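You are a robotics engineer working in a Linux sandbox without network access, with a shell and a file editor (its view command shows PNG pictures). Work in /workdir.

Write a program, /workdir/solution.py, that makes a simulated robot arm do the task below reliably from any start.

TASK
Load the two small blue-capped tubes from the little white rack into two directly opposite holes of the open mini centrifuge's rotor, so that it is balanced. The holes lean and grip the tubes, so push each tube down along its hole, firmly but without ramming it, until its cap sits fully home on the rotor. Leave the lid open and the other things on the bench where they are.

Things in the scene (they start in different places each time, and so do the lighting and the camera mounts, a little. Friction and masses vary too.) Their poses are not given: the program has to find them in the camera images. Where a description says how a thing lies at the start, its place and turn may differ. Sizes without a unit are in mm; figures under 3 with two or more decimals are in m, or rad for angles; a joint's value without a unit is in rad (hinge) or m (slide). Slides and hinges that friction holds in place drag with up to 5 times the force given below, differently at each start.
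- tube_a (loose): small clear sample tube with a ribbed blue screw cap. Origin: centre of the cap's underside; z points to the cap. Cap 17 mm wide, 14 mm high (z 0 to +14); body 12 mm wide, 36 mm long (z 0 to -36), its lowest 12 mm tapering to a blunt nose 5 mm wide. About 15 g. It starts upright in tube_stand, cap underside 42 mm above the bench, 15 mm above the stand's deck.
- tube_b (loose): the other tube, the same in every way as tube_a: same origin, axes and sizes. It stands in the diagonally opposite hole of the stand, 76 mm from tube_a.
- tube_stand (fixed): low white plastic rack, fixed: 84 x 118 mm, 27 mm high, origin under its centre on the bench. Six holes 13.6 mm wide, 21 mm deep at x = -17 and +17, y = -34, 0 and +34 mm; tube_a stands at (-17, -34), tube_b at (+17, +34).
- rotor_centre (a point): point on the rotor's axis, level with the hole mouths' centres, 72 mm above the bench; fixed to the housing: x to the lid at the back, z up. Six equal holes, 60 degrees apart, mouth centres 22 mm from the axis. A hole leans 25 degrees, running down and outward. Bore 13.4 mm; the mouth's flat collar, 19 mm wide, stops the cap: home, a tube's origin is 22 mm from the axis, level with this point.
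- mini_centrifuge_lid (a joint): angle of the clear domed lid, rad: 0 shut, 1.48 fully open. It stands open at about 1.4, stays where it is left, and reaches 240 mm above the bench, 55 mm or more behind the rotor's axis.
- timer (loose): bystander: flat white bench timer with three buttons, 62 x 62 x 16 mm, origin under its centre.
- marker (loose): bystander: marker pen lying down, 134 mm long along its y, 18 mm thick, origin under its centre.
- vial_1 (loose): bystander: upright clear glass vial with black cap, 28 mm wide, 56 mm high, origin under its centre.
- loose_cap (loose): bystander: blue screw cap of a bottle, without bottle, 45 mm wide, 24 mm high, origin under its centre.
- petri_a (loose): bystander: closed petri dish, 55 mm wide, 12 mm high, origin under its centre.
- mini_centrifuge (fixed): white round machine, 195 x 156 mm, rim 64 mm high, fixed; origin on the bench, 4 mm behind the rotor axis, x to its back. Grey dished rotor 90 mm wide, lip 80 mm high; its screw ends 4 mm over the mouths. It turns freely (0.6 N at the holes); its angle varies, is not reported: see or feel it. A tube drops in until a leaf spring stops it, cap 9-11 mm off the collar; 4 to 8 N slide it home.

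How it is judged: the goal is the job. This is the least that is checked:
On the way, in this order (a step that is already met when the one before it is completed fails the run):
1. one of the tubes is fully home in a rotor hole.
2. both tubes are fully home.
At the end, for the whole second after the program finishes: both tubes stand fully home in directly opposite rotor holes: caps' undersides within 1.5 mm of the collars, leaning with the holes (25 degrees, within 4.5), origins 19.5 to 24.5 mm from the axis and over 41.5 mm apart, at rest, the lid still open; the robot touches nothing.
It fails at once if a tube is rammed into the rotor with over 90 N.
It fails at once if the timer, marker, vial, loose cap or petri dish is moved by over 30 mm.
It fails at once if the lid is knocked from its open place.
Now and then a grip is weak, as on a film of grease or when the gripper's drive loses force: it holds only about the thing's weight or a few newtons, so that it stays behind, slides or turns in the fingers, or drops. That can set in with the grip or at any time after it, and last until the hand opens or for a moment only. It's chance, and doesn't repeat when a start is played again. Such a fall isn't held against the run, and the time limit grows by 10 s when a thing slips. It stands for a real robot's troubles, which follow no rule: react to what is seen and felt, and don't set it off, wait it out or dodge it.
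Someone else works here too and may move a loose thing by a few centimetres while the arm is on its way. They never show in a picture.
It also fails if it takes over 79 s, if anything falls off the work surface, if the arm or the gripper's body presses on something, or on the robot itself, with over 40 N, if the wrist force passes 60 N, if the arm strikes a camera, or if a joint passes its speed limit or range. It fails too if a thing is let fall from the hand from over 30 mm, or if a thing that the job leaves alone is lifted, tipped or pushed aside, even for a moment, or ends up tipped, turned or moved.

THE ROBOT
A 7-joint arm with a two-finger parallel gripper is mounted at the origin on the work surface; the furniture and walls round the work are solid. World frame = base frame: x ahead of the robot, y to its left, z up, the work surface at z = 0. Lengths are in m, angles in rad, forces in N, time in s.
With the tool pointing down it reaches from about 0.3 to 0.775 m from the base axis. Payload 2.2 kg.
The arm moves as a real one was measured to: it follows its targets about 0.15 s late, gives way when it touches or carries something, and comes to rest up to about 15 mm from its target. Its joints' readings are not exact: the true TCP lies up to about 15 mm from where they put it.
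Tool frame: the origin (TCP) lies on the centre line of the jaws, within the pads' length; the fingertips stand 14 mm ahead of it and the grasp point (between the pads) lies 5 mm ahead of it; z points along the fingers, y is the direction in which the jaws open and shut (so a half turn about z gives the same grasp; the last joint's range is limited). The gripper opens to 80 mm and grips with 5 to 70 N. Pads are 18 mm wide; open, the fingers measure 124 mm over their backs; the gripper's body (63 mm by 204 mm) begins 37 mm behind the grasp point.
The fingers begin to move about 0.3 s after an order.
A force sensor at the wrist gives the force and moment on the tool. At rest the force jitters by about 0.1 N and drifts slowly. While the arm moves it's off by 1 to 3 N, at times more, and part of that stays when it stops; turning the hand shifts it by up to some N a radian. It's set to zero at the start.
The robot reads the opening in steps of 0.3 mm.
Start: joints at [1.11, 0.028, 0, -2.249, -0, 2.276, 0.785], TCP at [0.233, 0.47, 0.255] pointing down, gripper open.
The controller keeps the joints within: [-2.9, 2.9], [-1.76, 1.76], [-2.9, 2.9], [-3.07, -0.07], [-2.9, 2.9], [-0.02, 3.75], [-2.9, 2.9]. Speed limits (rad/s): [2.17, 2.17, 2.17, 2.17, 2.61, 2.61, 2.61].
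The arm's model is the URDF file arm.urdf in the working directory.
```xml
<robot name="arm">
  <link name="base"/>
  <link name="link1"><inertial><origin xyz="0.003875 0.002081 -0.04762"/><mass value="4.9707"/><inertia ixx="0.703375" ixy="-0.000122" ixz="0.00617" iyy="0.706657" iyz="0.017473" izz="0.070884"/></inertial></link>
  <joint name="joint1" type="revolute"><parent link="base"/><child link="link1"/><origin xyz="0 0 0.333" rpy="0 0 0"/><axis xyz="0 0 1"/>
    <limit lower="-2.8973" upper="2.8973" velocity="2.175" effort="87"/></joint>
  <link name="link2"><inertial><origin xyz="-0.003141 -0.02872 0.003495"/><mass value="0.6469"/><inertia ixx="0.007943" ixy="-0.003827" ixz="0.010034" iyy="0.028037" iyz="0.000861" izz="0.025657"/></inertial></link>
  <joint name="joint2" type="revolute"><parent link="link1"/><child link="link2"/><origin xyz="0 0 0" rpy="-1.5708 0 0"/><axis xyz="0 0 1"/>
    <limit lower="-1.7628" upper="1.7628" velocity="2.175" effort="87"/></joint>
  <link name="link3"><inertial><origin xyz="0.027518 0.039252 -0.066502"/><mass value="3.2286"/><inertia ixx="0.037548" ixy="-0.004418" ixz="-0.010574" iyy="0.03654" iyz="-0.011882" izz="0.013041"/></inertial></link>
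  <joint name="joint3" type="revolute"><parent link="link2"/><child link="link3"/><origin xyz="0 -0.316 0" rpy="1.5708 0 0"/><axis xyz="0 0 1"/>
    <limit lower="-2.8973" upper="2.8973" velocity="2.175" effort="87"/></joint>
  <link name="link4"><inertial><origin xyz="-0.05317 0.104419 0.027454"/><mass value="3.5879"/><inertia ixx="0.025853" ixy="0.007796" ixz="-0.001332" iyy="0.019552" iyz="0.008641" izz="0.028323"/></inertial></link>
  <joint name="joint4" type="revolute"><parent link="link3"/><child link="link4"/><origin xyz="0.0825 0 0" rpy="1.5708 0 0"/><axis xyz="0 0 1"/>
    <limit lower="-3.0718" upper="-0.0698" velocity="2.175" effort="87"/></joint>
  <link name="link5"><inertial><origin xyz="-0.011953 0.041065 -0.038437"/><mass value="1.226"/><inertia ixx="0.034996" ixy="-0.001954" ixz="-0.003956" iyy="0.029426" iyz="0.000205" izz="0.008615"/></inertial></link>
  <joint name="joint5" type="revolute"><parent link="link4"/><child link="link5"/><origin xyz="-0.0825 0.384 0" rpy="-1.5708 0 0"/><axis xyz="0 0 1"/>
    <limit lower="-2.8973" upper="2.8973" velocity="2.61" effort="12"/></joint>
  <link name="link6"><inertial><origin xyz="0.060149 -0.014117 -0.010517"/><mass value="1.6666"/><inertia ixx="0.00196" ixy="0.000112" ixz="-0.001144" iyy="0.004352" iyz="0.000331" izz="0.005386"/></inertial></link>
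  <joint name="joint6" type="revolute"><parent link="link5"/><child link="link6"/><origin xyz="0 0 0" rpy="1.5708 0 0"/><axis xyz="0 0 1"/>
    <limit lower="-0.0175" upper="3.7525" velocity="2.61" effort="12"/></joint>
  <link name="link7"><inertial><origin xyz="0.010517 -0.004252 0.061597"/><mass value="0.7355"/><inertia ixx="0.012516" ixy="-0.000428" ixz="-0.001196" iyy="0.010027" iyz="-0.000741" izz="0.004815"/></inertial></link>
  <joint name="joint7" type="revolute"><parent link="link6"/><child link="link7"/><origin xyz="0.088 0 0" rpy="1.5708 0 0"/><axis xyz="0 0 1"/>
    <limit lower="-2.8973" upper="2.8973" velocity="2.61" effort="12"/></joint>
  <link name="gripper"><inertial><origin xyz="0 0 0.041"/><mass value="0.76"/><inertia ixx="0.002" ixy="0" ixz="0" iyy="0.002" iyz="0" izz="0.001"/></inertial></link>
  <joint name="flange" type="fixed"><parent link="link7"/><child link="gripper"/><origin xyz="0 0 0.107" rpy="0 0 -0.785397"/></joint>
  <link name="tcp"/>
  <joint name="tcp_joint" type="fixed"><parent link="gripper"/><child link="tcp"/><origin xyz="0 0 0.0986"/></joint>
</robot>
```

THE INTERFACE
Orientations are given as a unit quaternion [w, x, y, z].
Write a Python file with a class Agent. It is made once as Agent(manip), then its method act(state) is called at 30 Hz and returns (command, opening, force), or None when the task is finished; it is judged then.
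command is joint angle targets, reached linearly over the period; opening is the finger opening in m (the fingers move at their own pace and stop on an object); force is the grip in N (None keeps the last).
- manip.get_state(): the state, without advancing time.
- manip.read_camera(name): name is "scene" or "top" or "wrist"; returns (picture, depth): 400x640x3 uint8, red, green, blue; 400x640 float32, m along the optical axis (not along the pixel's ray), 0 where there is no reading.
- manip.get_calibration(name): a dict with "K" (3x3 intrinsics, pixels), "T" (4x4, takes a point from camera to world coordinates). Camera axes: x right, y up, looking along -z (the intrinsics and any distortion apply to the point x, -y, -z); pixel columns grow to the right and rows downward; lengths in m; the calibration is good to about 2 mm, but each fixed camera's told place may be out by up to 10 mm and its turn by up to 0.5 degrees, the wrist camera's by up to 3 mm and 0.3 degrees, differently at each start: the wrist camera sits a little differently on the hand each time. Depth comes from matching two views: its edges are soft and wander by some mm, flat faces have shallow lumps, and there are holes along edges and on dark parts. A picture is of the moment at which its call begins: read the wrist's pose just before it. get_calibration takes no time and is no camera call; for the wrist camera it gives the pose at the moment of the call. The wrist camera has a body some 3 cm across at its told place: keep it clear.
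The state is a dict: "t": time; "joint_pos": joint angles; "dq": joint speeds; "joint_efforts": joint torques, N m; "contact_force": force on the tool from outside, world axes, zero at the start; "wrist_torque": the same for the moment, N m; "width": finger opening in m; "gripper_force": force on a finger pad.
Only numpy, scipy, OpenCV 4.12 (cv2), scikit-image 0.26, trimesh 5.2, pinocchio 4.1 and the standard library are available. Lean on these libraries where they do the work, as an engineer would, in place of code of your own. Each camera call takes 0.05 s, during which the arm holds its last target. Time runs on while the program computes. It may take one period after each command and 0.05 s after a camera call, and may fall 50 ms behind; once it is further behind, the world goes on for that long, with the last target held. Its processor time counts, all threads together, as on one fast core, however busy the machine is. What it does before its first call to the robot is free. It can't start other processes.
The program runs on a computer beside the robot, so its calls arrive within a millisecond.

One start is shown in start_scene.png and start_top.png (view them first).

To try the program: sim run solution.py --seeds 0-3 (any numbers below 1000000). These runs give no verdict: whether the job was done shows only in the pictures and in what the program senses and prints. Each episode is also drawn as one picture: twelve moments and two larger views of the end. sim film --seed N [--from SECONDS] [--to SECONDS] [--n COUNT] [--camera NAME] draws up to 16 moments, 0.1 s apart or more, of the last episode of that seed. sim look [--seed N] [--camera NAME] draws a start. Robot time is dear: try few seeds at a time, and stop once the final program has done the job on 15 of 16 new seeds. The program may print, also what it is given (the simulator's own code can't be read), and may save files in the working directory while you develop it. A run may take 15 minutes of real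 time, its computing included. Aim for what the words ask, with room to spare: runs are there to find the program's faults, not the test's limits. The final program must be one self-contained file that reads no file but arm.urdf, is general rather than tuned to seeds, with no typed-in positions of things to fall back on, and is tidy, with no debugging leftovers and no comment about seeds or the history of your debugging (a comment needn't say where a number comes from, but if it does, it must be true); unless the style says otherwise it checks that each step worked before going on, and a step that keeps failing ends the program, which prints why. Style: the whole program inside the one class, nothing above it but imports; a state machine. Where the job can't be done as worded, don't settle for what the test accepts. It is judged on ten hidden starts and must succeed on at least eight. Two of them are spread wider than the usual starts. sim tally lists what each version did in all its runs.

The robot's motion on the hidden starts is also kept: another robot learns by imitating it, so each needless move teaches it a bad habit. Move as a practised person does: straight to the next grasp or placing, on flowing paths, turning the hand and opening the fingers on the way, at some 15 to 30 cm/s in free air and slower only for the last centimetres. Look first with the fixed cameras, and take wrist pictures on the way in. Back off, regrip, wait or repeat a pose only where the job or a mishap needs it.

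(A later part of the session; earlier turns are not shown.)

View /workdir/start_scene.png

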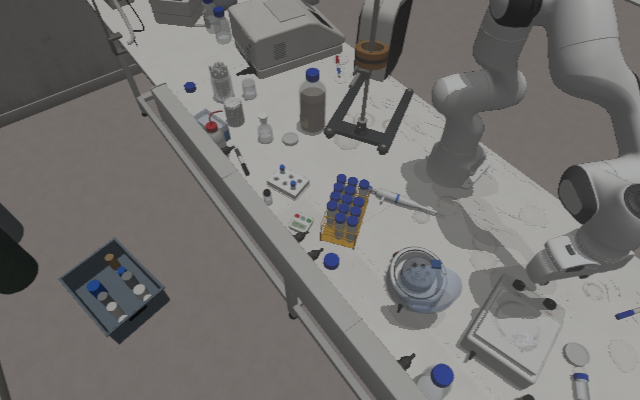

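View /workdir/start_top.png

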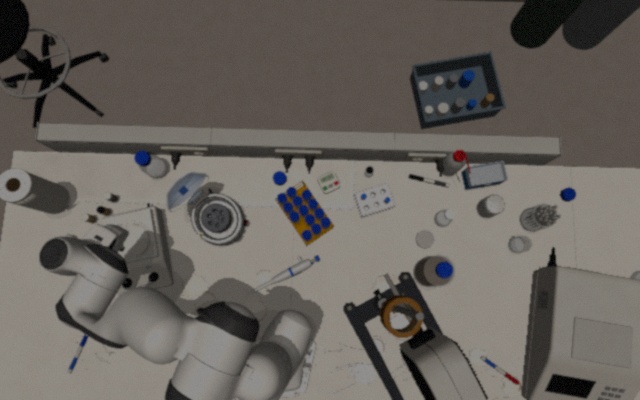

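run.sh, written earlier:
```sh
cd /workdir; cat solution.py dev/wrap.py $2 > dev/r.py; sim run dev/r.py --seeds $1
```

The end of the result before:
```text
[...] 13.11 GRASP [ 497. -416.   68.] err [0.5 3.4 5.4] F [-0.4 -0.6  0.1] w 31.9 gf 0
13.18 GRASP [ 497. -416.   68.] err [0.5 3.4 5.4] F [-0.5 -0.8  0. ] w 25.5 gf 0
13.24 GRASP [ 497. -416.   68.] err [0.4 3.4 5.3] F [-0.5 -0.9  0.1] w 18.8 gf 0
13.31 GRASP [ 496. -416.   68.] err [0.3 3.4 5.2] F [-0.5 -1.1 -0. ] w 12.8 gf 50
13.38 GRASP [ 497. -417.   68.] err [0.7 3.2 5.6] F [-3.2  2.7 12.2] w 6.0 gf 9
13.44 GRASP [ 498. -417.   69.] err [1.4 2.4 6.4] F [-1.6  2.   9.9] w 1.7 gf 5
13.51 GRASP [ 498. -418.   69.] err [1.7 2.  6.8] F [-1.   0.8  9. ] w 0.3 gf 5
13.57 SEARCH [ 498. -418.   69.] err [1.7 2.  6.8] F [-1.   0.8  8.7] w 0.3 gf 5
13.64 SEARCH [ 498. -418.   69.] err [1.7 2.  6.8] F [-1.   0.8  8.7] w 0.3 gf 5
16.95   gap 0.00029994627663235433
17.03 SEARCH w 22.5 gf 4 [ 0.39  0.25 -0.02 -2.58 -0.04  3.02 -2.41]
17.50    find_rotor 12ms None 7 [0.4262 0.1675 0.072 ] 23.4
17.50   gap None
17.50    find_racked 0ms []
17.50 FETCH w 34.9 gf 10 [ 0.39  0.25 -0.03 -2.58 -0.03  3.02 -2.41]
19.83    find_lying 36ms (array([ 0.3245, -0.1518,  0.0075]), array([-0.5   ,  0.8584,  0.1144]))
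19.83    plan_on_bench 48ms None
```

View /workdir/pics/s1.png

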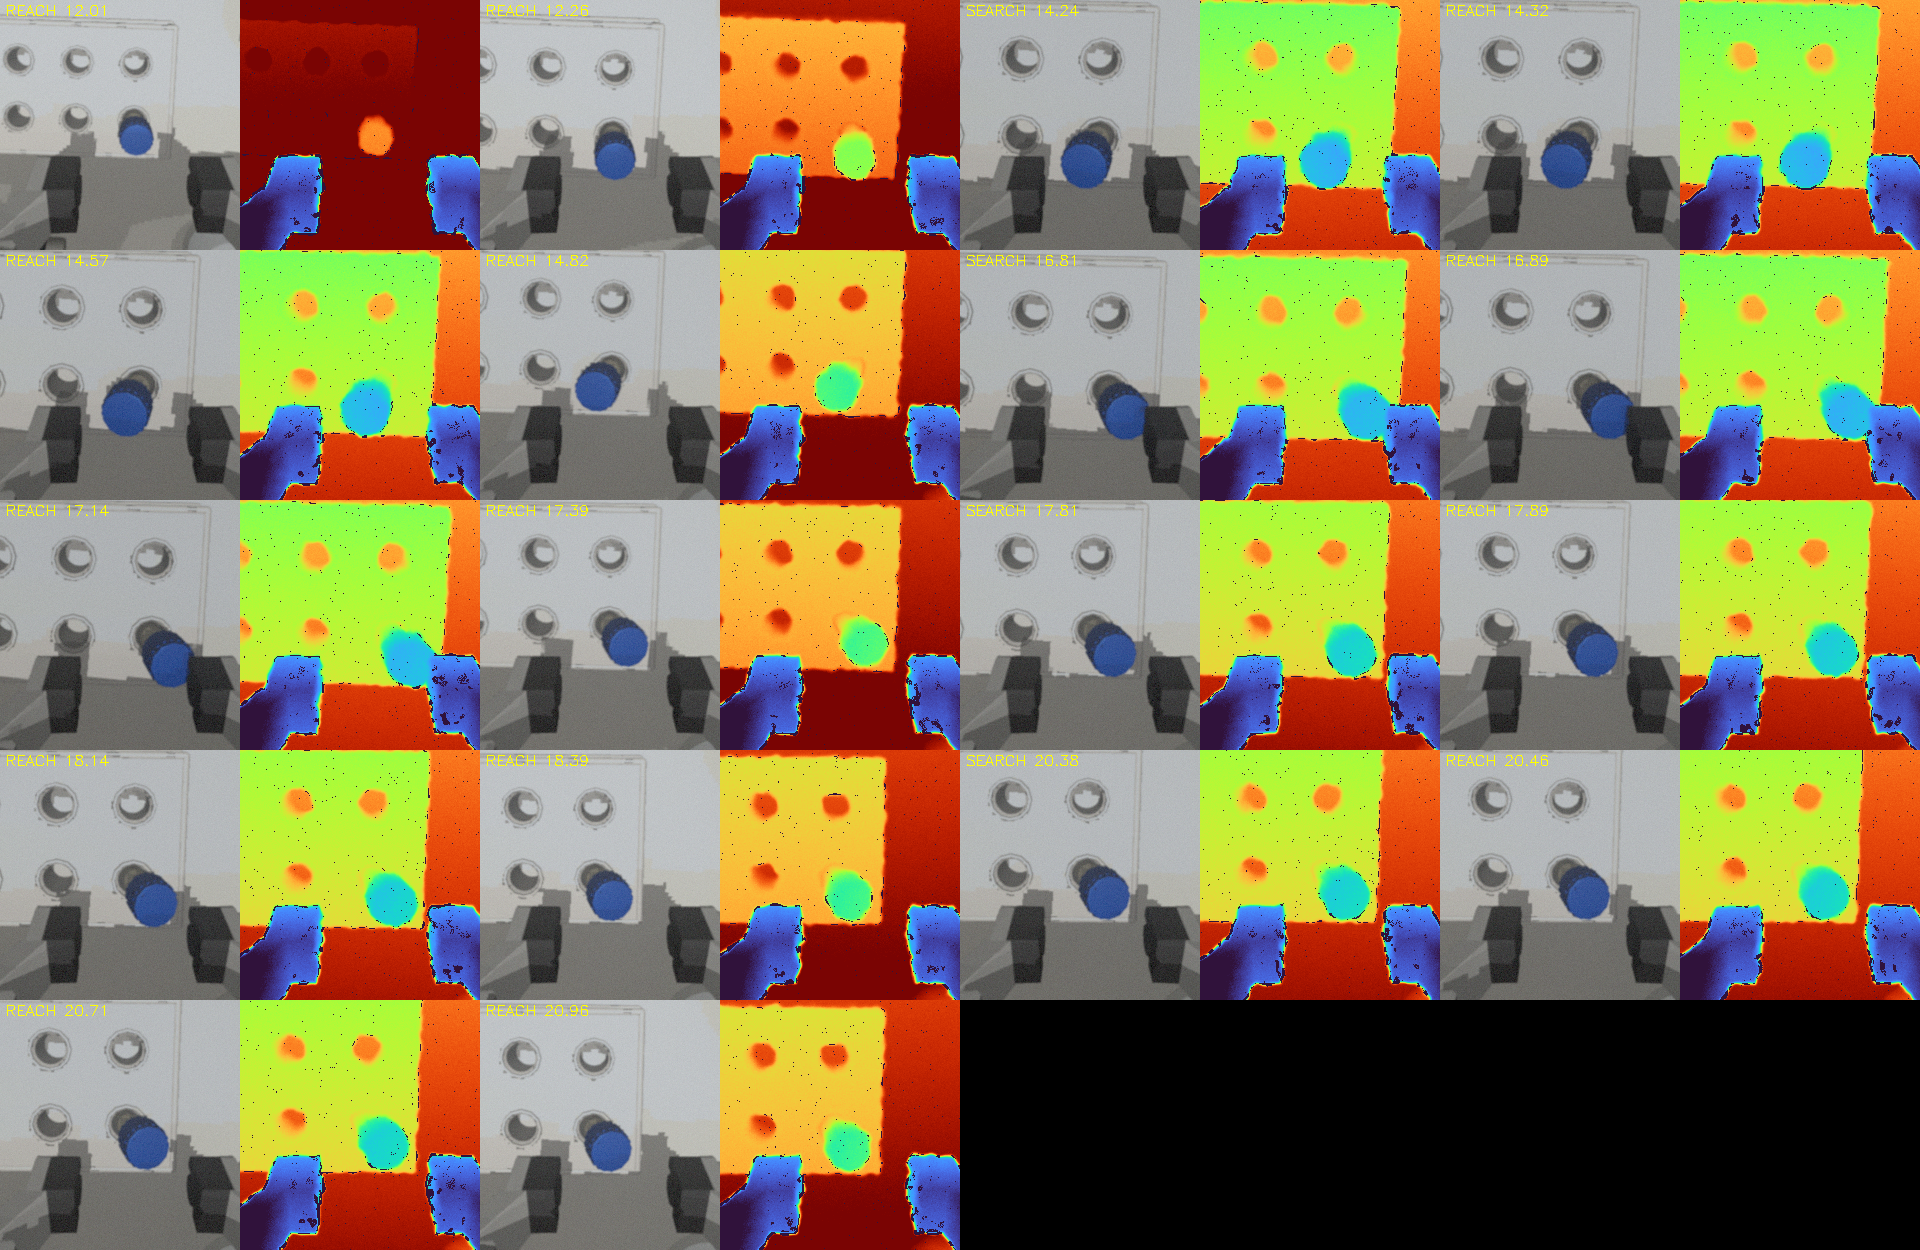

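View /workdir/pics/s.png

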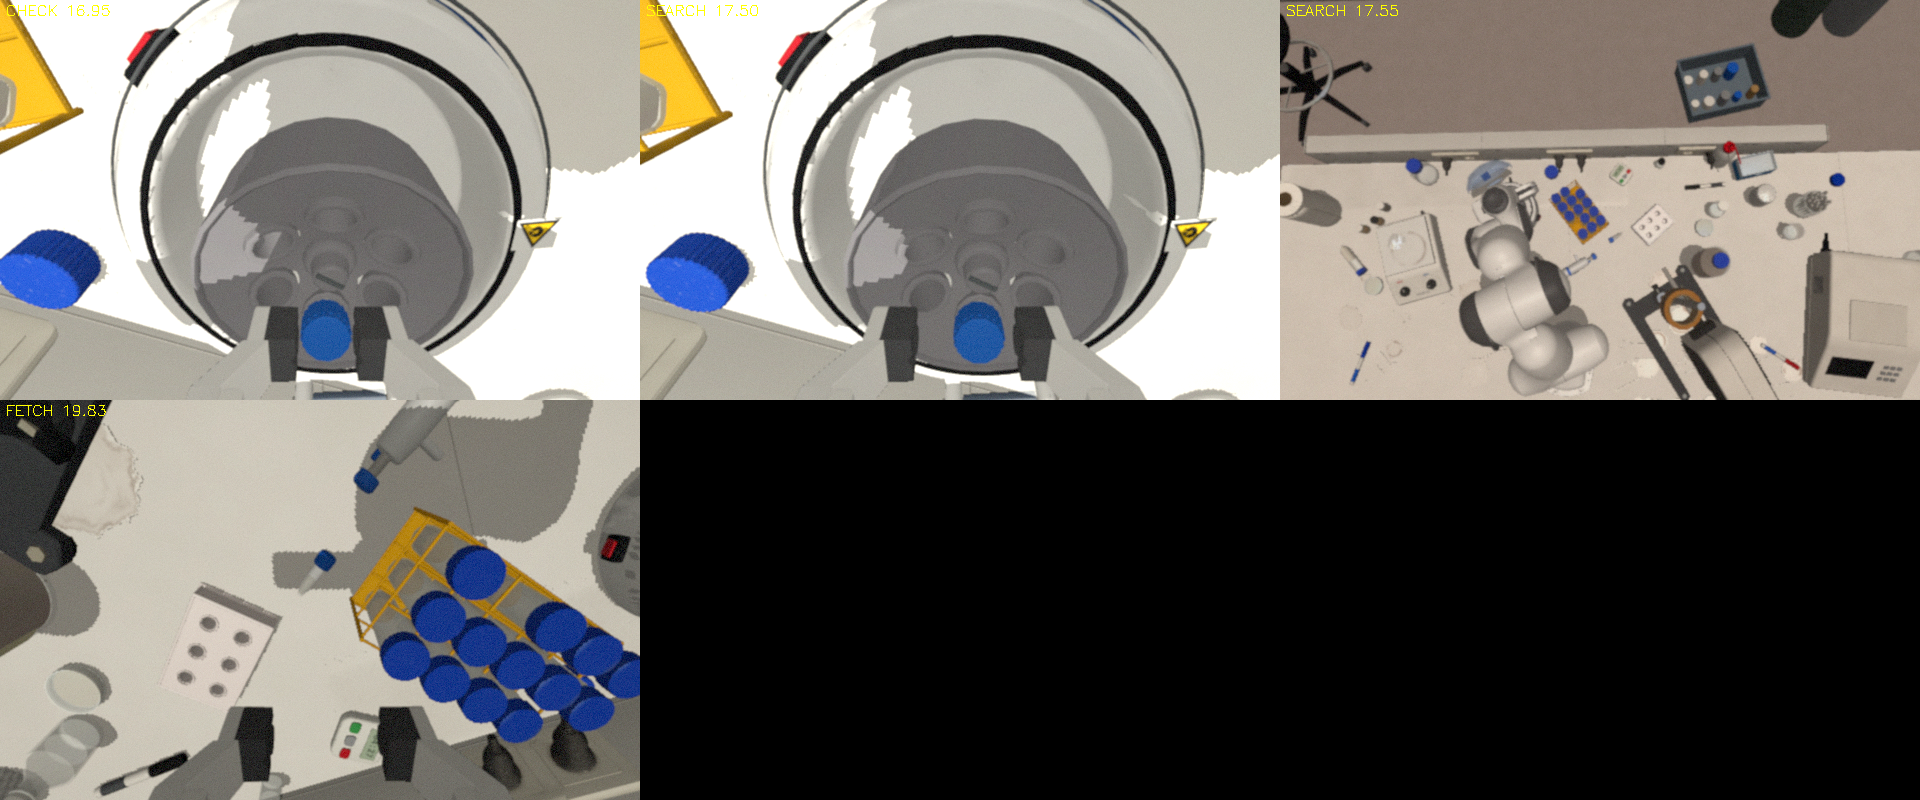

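```bash
cd /workdir; cat > dev/tq.py <<'E'
import sys;sys.path.insert(0,'.')
from c import *
from solution import Agent
import pinocchio as pin
a=Agent(None)
d=pickle.load(open('data/run_%s.pkl'%sys.argv[1],'rb'));t0,t1=map(float,sys.argv[2:4])
T=[l['due'] for l in d['log']];Q=np.array([l['q'] for l in d['log']])
for l in d['log'][::4]:
    st=l['st']
    if t0<st['t']<t1: print('%.2f'%st['t'],(st['joint_efforts']-pin.rnea(a.model,a.data,st['joint_pos'],st['dq'],np.zeros(7))).round(1),((st['joint_pos']-[np.interp(st['t']-.075,T,Q[:,j]) for j in range(7)])*1e3).round())
E
python dev/tq.py 1633949 4 5.4;echo;python dev/tq.py 1633949 11.4 13.3; sim film --seed 9 --from 13 --to 13.1 --n 1 --camera top; python - <<'E'
import sys;sys.path[:0]=['.','dev']
from c import *
from solution import Agent
import pinocchio as pin
for f in sorted(glob.glob('data/run_*.pkl')):
    r=pickle.load(open(f,'rb'));a=Agent(None);a.mount=pin.SE3(r['mount']);a.intrinsics=r['pics'][0]['c']['K'];a.rays=a.pixel_rays(a.intrinsics);o=[]
    for p in r['pics']:
        if p['name']=='REACH' and p['cam']=='wrist':
            a.joint_offset=p['joint_offset'];v=a.make_view(p['i'],p['z'],a.pose(p['st']['joint_pos'])*a.mount,a.intrinsics,a.rays)
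            for c in v.caps:
                if abs(c.centre[2]-.049)<.01 and -.45<c.centre[1]<-.18:
                    o.append('%.2f/%.0f'%(c.size,c.centre[2]*1e3));H=cv2.cvtColor(p['i'],cv2.COLOR_RGB2HSV)[cv2.erode(np.uint8(np.linalg.norm(v.points-c.centre,axis=2)<.0115),np.ones((9,9)))>0]
    print(f[9:16],np.percentile(H,[5,95],axis=0).T.ravel().round(),*o[:12])
E
```

```text
4.05 [ 0.1 -5.9  0.7  4.5  0.8  1.2 -0.2] [-1.  6.  3. -6. -3. 11.  2.]
4.23 [-3.8 -2.  -1.4 -0.2  1.   0.9 -0.7] [ 5.  4.  0.  8. -4. -1.  9.]
4.42 [ 0.3 -0.3  2.  -0.3  0.6  0.8 -0.5] [ 0. -1. -3.  2.  2. -7. -3.]
4.55 [ 1.  -1.1  2.3  1.1 -0.   0.9  0.1] [-4.  0. -1.  0.  1. -3. -4.]
4.68 [ 0.3 -1.9  0.7  1.9  0.1  0.9  0.2] [-3.  0.  3. -2.  0.  1. -3.]
4.82 [ 0.1 -1.9 -0.1  1.3  0.1 -0.2  0.2] [-2. -1.  3. -2.  0.  1. -2.]
4.95 [ 0.  -1.1 -0.3  1.   0.2 -0.3  0.2] [-2. -1.  3. -1.  0.  1. -2.]
5.08 [-0.  -1.  -0.4  0.8  0.2 -0.3  0.2] [-2. -1.  3. -1.  0.  1. -2.]
5.22 [ 0.  -0.9 -0.4  0.7  0.2 -0.3  0.2] [-2. -1.  3. -1.  0.  1. -2.]
5.35 [ 0.1 -0.9 -0.4  0.7  0.2 -0.3  0.3] [-2. -1.  3. -1.  0.  1. -2.]

11.44 [-0.3  1.4 -0.1  1.  -0.8  0.6  0.3] [ 1. -4.  1. -3. -1.  3. 13.]
11.62 [ 2.2 -0.2  1.9  0.6 -0.8  0.3  0.2] [-4. -1.  0.  3. -0.  1. 14.]
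11.76 [ 2.3  2.8  0.3 -2.3 -0.9  0.7  0.5] [-5.  1.  4.  5.  1. -9.  1.]
11.94 [-1.1 -6.1 -1.3  5.8 -0.3  1.   0.1] [-0.  7.  5. -9. -2. 20. 15.]
12.12 [ 0.8 -3.1  0.4  2.2  0.3  1.  -0.5] [-1.  4.  0.  7. -2. -8. -0.]
12.26 [ 1.1 -0.3  0.8  0.5  0.4  0.8  0. ] [ -2.  -5.  -0.   3.  -2. -14.  -2.]
12.44 [-2.3 -0.8 -0.2  0.7  0.8  1.  -0.5] [ 7. -1. -2.  2. -3. -7.  5.]
12.57 [-4.1  2.3 -2.   0.5  0.9  0.9 -0.5] [ 12. -11.  -4.  -8.  -1.  -5.   6.]
12.71 [-5.2  2.7 -2.6  0.4  0.7  0.8 -0.5] [ 15. -18.  -7.  -9.  -0. -10.   7.]
12.84 [-5.4  4.6 -2.3 -0.2  0.6  0.8 -0.5] [ 16. -18. -10.  -9.  -1. -10.   7.]
12.97 [-5.1  4.9 -2.  -0.3  0.7  0.8 -0.5] [ 18. -17. -13.  -9.  -1. -10.   6.]
13.11 [-5.   4.9 -1.9 -0.5  0.7  0.9 -0.5] [ 18. -17. -13.  -9.  -1. -10.   6.]
13.24 [-5.   4.8 -1.9 -0.5  0.8  0.9 -0.5] [ 18. -17. -13.  -9.  -1.  -9.   6.]
picture: /workdir/pics/part_1_9.png
1620445 [105. 113. 171. 255.  46.  71.] 1.04/49 1.11/50 1.05/49 1.13/48 1.11/49 1.22/49 1.16/49 1.27/49 0.97/49 1.04/48 1.10/49 1.14/49
1632612 [106. 113. 173. 255.  52. 150.] 1.11/50 1.03/50 1.09/50 0.63/51 1.13/50 1.18/49 1.18/49 1.15/50 1.16/50
1633949 [109. 112. 151. 176. 102. 116.] 0.84/50 0.84/50 0.86/49 0.91/50 0.93/50 0.83/49 0.86/49 0.89/50 0.95/49 0.97/49 0.96/49 0.93/48
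1692725 [107. 113. 182. 255.  52. 119.] 1.11/48 1.15/49 1.05/48 1.10/49 1.12/49 1.19/48 1.15/49 1.15/49 1.14/49
1743535 [107. 114. 175. 255.  55.  66.] 1.13/49 1.25/49 1.08/49 1.00/50 1.13/49 1.16/49 1.09/49 1.09/49 1.09/49 0.38/50 1.13/50 1.13/49
1761762 [105. 111. 180. 255.  64.  78.] 1.08/49 1.03/48 0.90/49 1.11/49 0.50/44 1.13/49 1.05/48 1.03/49 1.10/49 1.12/49
1845751 [108. 113. 130. 194.  77. 142.] 0.87/48 0.82/49 0.94/48 0.83/49 1.11/49 0.73/51 1.18/49 0.82/49 0.67/52 0.67/49 1.10/49 1.14/49
1848894 [107. 114. 173. 255.  48.  62.] 1.13/49 1.20/49 1.07/49 1.19/48 1.15/49 0.47/47 1.19/49 1.10/48 1.08/49 1.14/49 1.17/49
1875854 [108. 113. 123. 169.  69. 103.] 1.04/49 1.15/50 1.00/49 1.08/49 1.04/49 0.52/48 1.08/49 1.07/49 1.10/49 1.13/49 1.13/49
1891384 [106. 111. 173. 248.  74.  83.] 1.12/49 1.27/49 1.05/49 0.35/46 1.11/49 1.16/49 1.15/48 1.13/49 1.14/50 1.13/49
1897459 [106. 112. 178. 255.  66.  75.] 1.15/47 1.10/48 1.31/48 1.15/48 1.19/49 1.18/52 1.19/45 1.15/48 1.15/49
```

```bash
cd /workdir && cat -n solution.py | sed -n 1,480p
```

```bash
cd /workdir && cat -n solution.py | sed -n 480,1000p
```

View /workdir/pics/part_1_9.png

```bash
cd /workdir && ls dev data pics; cat dev/run.sh dev/wrap.py dev/kin.py dev/f_lay.py dev/ed.py
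```

```text
     1	import collections
     2	import itertools
     3	from types import SimpleNamespace
     4	
     5	import cv2
     6	import numpy as np
     7	import pinocchio as pin
     8	from scipy.interpolate import BSpline
     9	from scipy.ndimage import uniform_filter1d
    10	from scipy.optimize import least_squares
    11	
    12	
    13	class Agent:
    14	    """Loads the two tubes into opposite holes of the centrifuge's rotor.
    15	
    16	    A state machine: each state yields one joint command per period and returns the next state.
    17	
    18	        SURVEY -> (REACH -> GRASP -> CARRY -> AIM -> INSERT -> RELEASE -> CHECK) twice -> WITHDRAW -> DONE
    19	
    20	    After a mishap: PRESS (a tube stands proud), SEARCH and FETCH (a tube was lost),
    21	    FAILED (the same trouble keeps coming back).
    22	
    23	    The open lid leaves room only for a hand that is parallel to it, camera facing away. So the first
    24	    tube goes into the hole nearest the lid and the second into the one opposite, each gripped at
    25	    the slant that keeps the hand clear of the lid when the tube leans with its hole.
    26	
    27	    A tube's pose is a pair (origin, axis): a "place" in the world, a "grip" in the tool frame.
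    28	    """
    29	
    30	    UP = np.array([0.0, 0.0, 1.0])
    31	    PERIOD = 1 / 30
    32	    RETRIES = 3
    33	
    34	    # Sizes of the things.
    35	    CAP_RADIUS, CAP_HEIGHT, BODY_LENGTH = 0.0085, 0.014, 0.036
    36	    RACKED_HEIGHT, DECK_HEIGHT, TUBE_SPACING = 0.042, 0.027, 0.076
    37	    MOUTH_HEIGHT, MOUTH_RADIUS, COLLAR_RISE, LEAN = 0.072, 0.022, 0.0032, np.radians(25)
    38	
    39	    # Model of the arm's soft position servo.
    40	    JOINT_STIFFNESS = np.diag([40.0, 30, 50, 25, 35, 25, 10])
    41	    JOINT_DAMPING = np.diag([4.0, 6, 5, 5, 3, 2, 1])
    42	    FLANGE_STIFFNESS = np.diag([750.0, 750, 750, 15, 15, 15])
    43	    FLANGE_DAMPING = np.diag([37.0, 37, 37, 2, 2, 2])
    44	    MOTOR_INERTIA = np.diag([0.2, 0.3, 0.2, 0.3, 0.035, 0.035, 0.035])
    45	    FRICTION = np.array([0.6, 0.9, 0.55, 0.75, 0.68, 0.8, 0.4])
    46	    SAG = np.array([-0.1, -1.7, 0.1, 0.9, 0.08, 0.4, 0.0])
    47	    DELAY = 0.075
    48	
    49	    # Moving and gripping.
    50	    CRUISE, CREEP, ACCELERATION, TURN_RATE = 0.28, 0.05, 0.7, 1.4
    51	    TRAVEL_HEIGHT = 0.215  # of the TCP: the gripper's body is then above the open lid
    52	    OPEN_PICK, OPEN_RELEASE, EMPTY_WIDTH, GRIP_FORCE = 0.038, 0.023, 0.009, 50.0
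    53	    GRASP_POINT, FINGERTIP = np.array([0, 0, 0.005]), np.array([0, 0, 0.014])
    54	    GRIP_HEIGHT = 0.016  # grasp point over the cap's underside: the fingertips stay off the rotor
    55	    PINCH_HEIGHT = 0.010  # middle of the pads' contact over the cap's underside
    56	    GRIP_SLANTS = np.radians([-15, 27])  # of the nose towards the camera, first and second tube
    57	    LYING_SLANTS = np.radians([42, 48, 54])
    58	    HOVER = 0.007  # nose over the mouth before it goes in
    59	    SEAT_FORCE, JAM_FORCE, HOME_GAP = 12.0, 8.0, 0.0011
    60	
    61	    def __init__(self, manip):
    62	        cv2.setNumThreads(1)
    63	        self.manip = manip
    64	        self.model = pin.buildModelFromUrdf("arm.urdf")
    65	        self.data = self.model.createData()
    66	        self.tcp, self.flange = (self.model.getFrameId(name) for name in ("tcp", "gripper"))
    67	        self.low, self.high = self.model.lowerPositionLimit.copy(), self.model.upperPositionLimit.copy()
    68	        self.low[2], self.high[2] = -0.9, 0.9  # further round, the shoulder nears a singularity in transit
    69	
    70	        # Servo.
    71	        self.sensed = self.target = self.goal = None
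    72	        self.history = []
    73	        self.velocity, self.integral = np.zeros(7), np.zeros(7)
    74	        self.opening = 0.08
    75	
    76	        # Calibration: joint reading errors and the wrist camera's pose on the hand.
    77	        self.joint_offset = np.zeros(7)
    78	        self.covariance = np.diag([0.012] * 7 + [0.003] * 3) ** 2
    79	        self.mount = self.intrinsics = self.rays = self.levelled_at = None
    80	
    81	        # What is known of the bench.
    82	        self.rotor = self.lid_angle = self.hole_angle = None
    83	        self.obstacles = self.neighbours = self.other_blues = None
    84	        self.rotor_views = 0
    85	        self.racked = []
    86	
    87	        # Progress.
    88	        self.loaded = 0
    89	        self.postures = self.place = self.slot = self.stray = self.held = None
    90	        self.troubles = collections.Counter()
    91	        self.states = {"SURVEY": self.survey, "REACH": self.reach, "GRASP": self.grasp, "CARRY": self.carry,
    92	                       "AIM": self.aim, "INSERT": self.insert, "RELEASE": self.release, "CHECK": self.check,
    93	                       "WITHDRAW": self.withdraw, "PRESS": self.press, "SEARCH": self.search, "FETCH": self.fetch}
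    94	        self.running = self.survey()
    95	
    96	    def act(self, state):
    97	        self.sensed = state
    98	        if self.target is None:
    99	            self.target = np.array(state["joint_pos"])
   100	            self.history = [(state["t"], self.target)]
   101	        while True:
   102	            try:
   103	                return next(self.running), self.opening, self.GRIP_FORCE
   104	            except StopIteration as transition:
   105	                if transition.value not in self.states:
   106	                    return None
   107	                self.running = self.states[transition.value]()
   108	
   109	    def retry(self, trouble, state):
   110	        """The state that mends a trouble, or FAILED once it has come up too often."""
   111	        self.troubles[trouble] += 1
   112	        if self.troubles[trouble] > self.RETRIES:
   113	            print(f"Giving up: {trouble}.")
   114	            return "FAILED"
   115	        print(f"Recovering: {trouble}.")
   116	        return state
   117	
   118	    # ------------------------------------------------------------------ states
   119	
   120	    def survey(self):
   121	        """Find the centrifuge, the tubes and the obstacles with the fixed cameras."""
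   122	        if self.mount is None:
   123	            self.calibrate_wrist()
   124	        top = self.look_from("top")
   125	        yield self.drive(self.target)
   126	        if not self.find_centrifuge(top):
   127	            return self.retry("the open centrifuge is not to be seen", "SURVEY")
   128	        self.racked = self.find_pair(top) or self.find_pair(self.look_from("scene"))
   129	        if not self.racked:
   130	            return self.retry("the two tubes are not to be seen in their rack", "SURVEY")
   131	        self.note_bystanders(top)
   132	        self.postures = self.plan_loading([self.lid_angle])[1]
   133	        return "REACH"
   134	
   135	    def reach(self):
   136	        """Bring the open fingers round a racked tube's cap, glancing at the rotor in passing."""
   137	        grip = self.slanted_grip(self.GRIP_SLANTS[self.loaded])
   138	        goal = self.plan_at_rack(grip, self.racked[0])
   139	        seen = False
   140	
   141	        def wanted(gone, left):
   142	            passing = left > 0.25 and self.hole_angle is None and self.in_view(self.rotor, 70)
   143	            return passing or (0.008 < left < 0.16 and self.in_view(self.racked[0], 30))
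   144	
   145	        def watch(view, left):
   146	            nonlocal seen
   147	            if left > 0.25:
   148	                self.find_rotor(view)
   149	                return None
   150	            origins = self.find_racked(view, self.racked[0], self.racked[1:])
   151	            if not origins:
   152	                return None
   153	            shift, self.racked[0] = np.linalg.norm(origins[0] - self.racked[0]), origins[0]
   154	            if shift > max(0.008, left / 2):
   155	                return self.retry("the tube has moved", "REACH")
   156	            seen = True
   157	            self.goal = self.align(self.goal, grip, (origins[0], self.UP))
   158	            return None
   159	
   160	        self.opening = self.OPEN_PICK
   161	        diverted = yield from self.travel(goal, self.way_out(), self.way_up()[::-1], wanted, watch)
   162	        if diverted:
   163	            return diverted
   164	        self.slot = self.racked.pop(0)
   165	        self.place = self.slot, self.UP
   166	        return "GRASP" if seen else self.retry("the tube is not in its place", "SEARCH")
   167	
   168	    def grasp(self):
   169	        """Close on the cap and check that it is felt between the pads."""
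   170	        widths = collections.deque(maxlen=3)
   171	
   172	        def stopped():
   173	            widths.append(self.sensed["width"])
   174	            return max(widths) < 0.02 and np.ptp(widths) < 0.0005
   175	
   176	        self.opening = 0.0
   177	        yield from self.hold(1.5, stopped)
   178	        if self.sensed["width"] < self.EMPTY_WIDTH or self.sensed["gripper_force"] < 2:
   179	            return self.retry("the fingers got no hold on the tube", "SEARCH")
   180	        tool, self.stray = self.pose(self.sensed["joint_pos"]), None
   181	        self.held = tool.actInv(self.place[0]) * [1, 0, 1], self.unit(self.place[1] @ tool.rotation * [1, 0, 1])
   182	        return "CARRY"
   183	
   184	    def carry(self):
   185	        """Bring the nose over the hole, watching the tube in the fingers and the rotor on the way in."""
   186	        def wanted(gone, left):
   187	            return 0.06 < gone < 0.11 or (0.02 < left < 0.2 and self.in_view(self.rotor, 50))
   188	
   189	        def watch(view, left):
   190	            if not self.find_held(view):
   191	                return self.retry("the tube slipped out of the fingers", "SEARCH")
   192	            if left < 0.2:
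   193	                self.find_rotor(view)
   194	            self.goal = self.over_hole()
   195	            return None
   196	
   197	        self.rotor_views = 0
   198	        diverted = yield from self.travel(self.over_hole(), self.way_up(), self.way_off_lid()[::-1], wanted, watch)
   199	        return diverted or "AIM"
   200	
   201	    def aim(self):
   202	        """Check that the nose points into the mouth, and follow it if it has moved in the fingers."""
   203	        for _ in range(self.RETRIES):
   204	            view = self.look()
   205	            if not self.find_held(view):
   206	                return self.retry("the tube slipped out of the fingers", "SEARCH")
   207	            self.find_rotor(view)
   208	            goal = self.over_hole()
   209	            miss = np.linalg.norm(self.pose(goal).translation - self.pose(self.target).translation)
   210	            if self.rotor_views and miss < 0.003:
   211	                return "INSERT"
   212	            diverted = yield from self.travel(goal)
   213	            if diverted:
   214	                return diverted
   215	        return self.retry("the tube will not line up with its hole", "AIM")
   216	
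   217	    def insert(self):
   218	        """Slide the tube along its hole until the collar stops it; back out if it has not gone in."""
   219	        entered = yield from self.push_home(self.held)
   220	        view = self.look()
   221	        if (entered and self.seat_gap(view, self.hole()) is not None) or not self.find_held(view):
   222	            return "RELEASE"
   223	        back = self.pose(self.over_hole()).translation - self.pose(self.target).translation
   224	        diverted = yield from self.rise([back[2] * self.hole()[1], back])
   225	        return diverted or self.retry("the tube caught on the hole's mouth", "AIM")
   226	
   227	    def release(self):
   228	        """Open just enough to free the cap."""
   229	        self.opening, self.held = self.OPEN_RELEASE, None
   230	        yield from self.hold(1.5, lambda: self.sensed["width"] > self.OPEN_RELEASE - 0.003)
   231	        return "CHECK"
   232	
   233	    def check(self):
   234	        """Measure how far the cap stands off its collar."""
   235	        view = self.look()
   236	        self.find_rotor(view)
   237	        gap = self.seat_gap(view, self.hole())
   238	        yield self.drive(self.target)
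   239	        if gap is None:
   240	            return self.retry("the tube is not in its hole", "SEARCH")
   241	        if gap > self.HOME_GAP:
   242	            return self.retry("a tube stands proud of its collar", "PRESS")
   243	        self.loaded += 1
   244	        return "WITHDRAW" if self.loaded == 2 else "REACH" if self.racked else "SEARCH"
   245	
   246	    def withdraw(self):
   247	        """Lift the hand clear and take a last look at both tubes."""
   248	        self.opening = self.OPEN_PICK
   249	        yield from self.rise(self.way_off_lid())
   250	        view = self.look()
   251	        self.find_rotor(view)
   252	        for index in (0, 1):
   253	            gap = self.seat_gap(view, self.hole(self.hole_angle + np.pi * index))
   254	            if gap is not None and gap > self.HOME_GAP:
   255	                self.loaded = index
   256	                return self.retry("a tube stands proud of its collar", "PRESS")
   257	        print("Both tubes are home in opposite holes.")
   258	        return "DONE"
   259	
   260	    def press(self):
   261	        """Push a tube that stands in its hole home with the shut fingertips on the cap's high edge."""
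   262	        mouth, axis = self.hole()
   263	        along = self.slanted_grip(self.GRIP_SLANTS[self.loaded])[1]
   264	        edge = self.unit(along[2] * along - self.UP)
   265	        touch = self.FINGERTIP - self.CAP_HEIGHT * along - self.CAP_RADIUS * edge, along
   266	        above = self.align(self.postures[self.loaded], touch, (mouth + 0.02 * axis, axis))
   267	        yield from self.travel(above)
   268	        self.opening = 0.0
   269	        yield from self.hold(1.5, lambda: self.sensed["width"] < 0.003)
   270	        yield from self.push_home(touch)
   271	        self.opening = self.OPEN_PICK
   272	        yield from self.travel(above)
   273	        yield from self.hold(1.0, lambda: self.sensed["width"] > self.OPEN_RELEASE)
   274	        return "CHECK"
   275	
   276	    def search(self):
   277	        """Look for a lost tube: in its hole, in the rack, then anywhere on the bench."""
   278	        if self.stray is None:
   279	            self.stray = self.pose(self.target).translation
   280	        yield from self.let_go()
   281	        view = self.look()
   282	        if self.at_rotor(0.1):
   283	            self.find_rotor(view)
   284	            gap = self.seat_gap(view, self.hole())
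   285	            if gap is not None:
   286	                return "PRESS" if gap > self.HOME_GAP else "CHECK"
   287	        self.racked = self.find_racked(view, self.slot, self.racked) + self.racked
   288	        if self.racked:
   289	            return "REACH"
   290	        for name in ("wrist", "top", "scene"):
   291	            strays = self.find_strays(view if name == "wrist" else self.look_from(name), self.stray)
   292	            if strays:
   293	                self.stray = strays[0].centre
   294	                return "FETCH"
   295	        state = self.retry("the lost tube is not to be seen", "SEARCH")
   296	        if state == "SEARCH":
   297	            share = (0.5, 0.9, 0.2)[self.troubles["the lost tube is not to be seen"] - 1]
   298	            yield from self.travel(self.lookout(self.rotor + share * (self.slot - self.rotor)), self.way_out())
   299	        return state
   300	
   301	    def fetch(self):
   302	        """Look at a fallen tube from above and bring the open fingers round its cap."""
   303	        yield from self.travel(self.lookout(self.stray), self.way_out())
   304	        view = self.look()
   305	        self.place = self.find_lying(view, self.stray)
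   306	        if self.place is None:
   307	            return self.retry("the fallen tube cannot be made out", "SEARCH")
   308	        if self.place[1][2] > 0.9:
   309	            self.racked = [self.place[0]]
   310	            return "REACH"
   311	        plan = self.plan_on_bench(self.place, view)
   312	        if plan is None:
   313	            print("Giving up: the fallen tube lies where the hand cannot get at it.")
   314	            return "FAILED"
   315	        grip, goal = plan
   316	
   317	        def watch(view, left):
   318	            place = self.find_lying(view, self.place[0])
   319	            if place is None:
   320	                return None
   321	            if np.linalg.norm(place[0] - self.place[0]) > 0.012 or place[1] @ self.place[1] < 0.97:
   322	                self.stray = place[0]
   323	                return self.retry("the tube has moved", "FETCH")
   324	            self.place = place
   325	            self.goal = self.solve(self.tool_for(grip, place, self.UP), self.goal)[0]
   326	            return None
   327	
   328	        diverted = yield from self.travel(goal, [], [0.12 * self.UP, 0.05 * self.UP],
   329	                                          lambda gone, left: 0.012 < left < 0.1, watch)
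   330	        return diverted or "GRASP"
   331	
   332	    # ---------------------------------------------------------------- planning
   333	
   334	    @staticmethod
   335	    def unit(vector):
   336	        return vector / np.linalg.norm(vector)
   337	
   338	    @staticmethod
   339	    def heading(angle):
   340	        return np.stack([np.cos(angle), np.sin(angle), 0.0 * angle], axis=-1)
   341	
   342	    def slanted_grip(self, slant):
   343	        axis = -np.array([np.sin(slant), 0.0, np.cos(slant)])
   344	        return self.GRASP_POINT + [0.001, 0, 0] - self.GRIP_HEIGHT * axis, axis
   345	
   346	    def hole(self, angle=None):
   347	        """The place of a tube that is home in the hole at this angle, by default the one to fill next."""
   348	        if angle is None:
   349	            angle = (self.lid_angle if self.hole_angle is None else self.hole_angle) + np.pi * self.loaded
   350	        outward = self.heading(angle)
   351	        return self.rotor + self.MOUTH_RADIUS * outward, np.cos(self.LEAN) * self.UP - np.sin(self.LEAN) * outward
   352	
   353	    def over_hole(self):
   354	        """The planned posture for the next hole, moved so that the held tube's nose points into the mouth."""
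   355	        (mouth, axis), (origin, along), posture = self.hole(), self.held, self.postures[self.loaded]
   356	        ahead = origin - (self.BODY_LENGTH + self.HOVER) * along
   357	        return self.align(posture, (ahead, self.slanted_grip(self.GRIP_SLANTS[self.loaded])[1]), (mouth, axis))
   358	
   359	    def at_rotor(self, within):
   360	        return np.linalg.norm((self.pose(self.target).translation - self.rotor)[:2]) < within
   361	
   362	    def way_up(self):
   363	        return [0.03 * self.UP, 0.06 * self.UP]
   364	
   365	    def way_off_lid(self):
   366	        away = -self.heading(self.lid_angle)
   367	        return [0.025 * self.UP + 0.003 * away, 0.06 * self.UP + 0.025 * away]
   368	
   369	    def way_out(self):
   370	        """Steps that take the hand up from where it is into free air."""
   371	        if self.pose(self.target).translation[2] > self.TRAVEL_HEIGHT - 0.06:
   372	            return []
   373	        return self.way_off_lid() if self.at_rotor(0.06) else self.way_up()
   374	
   375	    def plan_loading(self, angles):
   376	        """The easiest of these first holes, and arm postures for it and for the hole opposite."""
   377	        plans = []
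   378	        for angle, winding in itertools.product(angles, (-1, 1)):
   379	            costs, postures = zip(*(self.plan_at_rotor(self.slanted_grip(slant), self.hole(angle + turn), winding)
   380	                                    for slant, turn in zip(self.GRIP_SLANTS, (0, np.pi))))
   381	            plans.append((sum(costs), angle, postures))
   382	        return min(plans, key=lambda plan: plan[0])[1:]
   383	
   384	    def plan_at_rotor(self, grip, hole, winding):
   385	        """Cost and posture for a tube over its hole; winding is the sign of the last joint.
   386	
   387	        The hand must stay clear of the lid and of the centrifuge's neighbours all the way down,
   388	        and its jaws near the rotor's tangent, where the dish is lowest.
   389	        """
   390	        mouth, axis = hole
   391	        stroke = (self.BODY_LENGTH + self.HOVER) * axis
   392	        easy = self.easy_posture(mouth + stroke, 2.5 * winding)
   393	        turn = np.linspace(0, 2 * np.pi, 48, endpoint=False)[:, None]
   394	        rim = (self.rotor + (0.072 - 0.017 * np.cos(turn)) * self.heading(self.lid_angle)
   395	               + 0.075 * np.sin(turn) * self.heading(self.lid_angle + np.pi / 2)
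   396	               + (0.088 + 0.08 * np.cos(turn)) * self.UP)
   397	        swept = np.vstack([rim, rim + stroke / 2, rim + stroke, self.rotor + self.neighbours + stroke])
   398	        options = [(np.inf, easy)]
   399	        for swing in np.radians(np.arange(-30, 31, 5)):
   400	            tool = self.tool_for(grip, (mouth + stroke, axis), -self.heading(self.lid_angle + swing))
   401	            skew = tool.rotation[:, 1] @ self.unit(mouth - self.rotor)
   402	            if abs(skew) > 0.5 or self.pose(easy).rotation[:, 0] @ tool.rotation[:, 0] < 0.6:
   403	                continue
   404	            q, miss = self.solve(tool, easy, margin=0.1)
   405	            room = self.hand_room(self.pose(q), swept)
   406	            strain = np.sum((q - easy)[:6] ** 2) + (miss / 0.003) ** 2  # the bore has a few degrees of play
   407	            options.append((strain + (max(0, 0.016 - room) / 0.005) ** 2 + (skew / 0.2) ** 2, q))
   408	        return min(options, key=lambda option: option[0])
   409	
   410	    def plan_at_rack(self, grip, origin):
   411	        """The posture for an upright tube that adds the least turning and is clear there and on the way out."""
   412	        near = self.obstacles[np.linalg.norm(self.obstacles[:, :2] - origin[:2], axis=1) < 0.32]
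   413	        tall = near[near[:, 2] > 0.12]
   414	        onward = self.postures[self.loaded]
   415	        span = self.pose(onward).translation - origin
   416	        haste = np.linalg.norm(span) / np.linalg.norm(self.pose(self.target).translation - origin)
   417	        options = []
   418	        for last_joint in np.linspace(-2.6, 2.6, 21):
   419	            easy = self.easy_posture(origin, last_joint)
   420	            q, miss = self.solve(self.tool_for(grip, (origin, self.UP), self.pose(easy).rotation[:, 0]), easy, 0.2)
   421	            effort = np.sum((q - [self.target, onward, easy]) ** 2, axis=1) @ [haste, 1, 2]
   422	            options.append((effort + 1e4 * miss, q))
   423	        least, best = np.inf, None
   424	        for effort, q in sorted(options, key=lambda option: option[0]):
   425	            if effort > least:
   426	                break
   427	            way = [q] + [self.shift(q + share ** 2 * (onward - q), np.r_[(origin + share * span)[:2], height])
   428	                         for share, height in ((0, 0.12), (0.04, 0.19), (0.15, 0.21), (0.3, self.TRAVEL_HEIGHT))]
   429	            room = min(self.arm_room(step, tall).min(initial=self.hand_room(self.pose(step), near)) for step in way)
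   430	            cost = effort + (max(0, 0.035 - room) / 0.004) ** 2
   431	            if cost < least:
   432	                least, best = cost, q
   433	        return best
   434	
   435	    def plan_on_bench(self, place, view):
   436	        """Grip and posture for a lying tube, with the fingertips just above what it lies on, or None."""
   437	        points = view.points[::5, ::5][view.depth[::5, ::5] > 0.14]
   438	        near = points[(points[:, 2] > 0.004) & (self.edge_jump(view)[::5, ::5][view.depth[::5, ::5] > 0.14] < 0.01)]
   439	        near = np.vstack([near, self.obstacles[self.obstacles[:, 2] > 0.1]])
   440	        for slant in self.LYING_SLANTS:
   441	            axis = self.slanted_grip(slant)[1]
   442	            down = np.array([axis[2], 0, -axis[0]])
   443	            grip = self.GRASP_POINT + 0.0055 * down - self.CAP_HEIGHT / 2 * axis, axis
   444	            tool = self.tool_for(grip, place, self.UP)
   445	            solutions = [self.solve(tool, self.easy_posture(place[0], last), 0.08) for last in np.linspace(-2.6, 2.6, 7)]
   446	            postures = [q for q, miss in solutions if miss < 1e-4 and self.arm_room(q, near).min() > 0]
   447	            if postures and self.hand_room(tool, near) > 0.004:
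   448	                return grip, min(postures, key=lambda q: np.linalg.norm(q - self.target))
   449	        return None
   450	
   451	    def lookout(self, point):
   452	        """A posture at travel height from which the wrist camera sees the bench round this point."""
   453	        reach = np.hypot(*point[:2])
   454	        return self.easy_posture(np.r_[point[:2] * np.clip(reach, 0.33, 0.65) / reach, self.TRAVEL_HEIGHT + 0.01],
   455	                                 np.clip(self.target[6], -2.6, 2.6))
   456	
   457	    def easy_posture(self, point, last_joint):
   458	        """Elbow up and hand pointing down at the point."""
   459	        bearing = np.arctan2(point[1], point[0])
   460	        down = pin.SE3(pin.rpy.rpyToMatrix(np.pi, 0, bearing), point)
   461	        q = self.solve(down, np.array([bearing, 0.3, 0, -2.3, 0, 2.6, np.pi / 4]))[0]
   462	        return np.r_[q[:6], last_joint]
   463	
   464	    def tool_for(self, grip, place, camera_side):
   465	        """The tool pose that puts a tube so gripped in the place, with the camera towards camera_side."""
   466	        (origin, axis), (point, direction) = grip, place
   467	        jaws = self.unit(np.cross(camera_side, direction))
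   468	        across = self.unit(np.array([0, 1, 0]) - axis[1] * axis)
   469	        rotation = np.c_[direction, jaws, np.cross(direction, jaws)] @ np.array([axis, across, np.cross(axis, across)])
   470	        return pin.SE3(rotation, point - rotation @ origin)
   471	
   472	    def align(self, q, grip, place):
   473	        """The posture nearest q that puts a tube so gripped in the place."""
   474	        rotation = self.pose(q).rotation
   475	        rotation = pin.Quaternion.FromTwoVectors(rotation @ grip[1], place[1]).matrix() @ rotation
   476	        return self.solve(pin.SE3(rotation, place[0] - rotation @ grip[0]), q, margin=0.05)[0]
   477	
   478	    @staticmethod
   479	    def hand_room(tool, points):
   480	        """Least distance from the gripper's body, the wrist and the camera to the points."""
```

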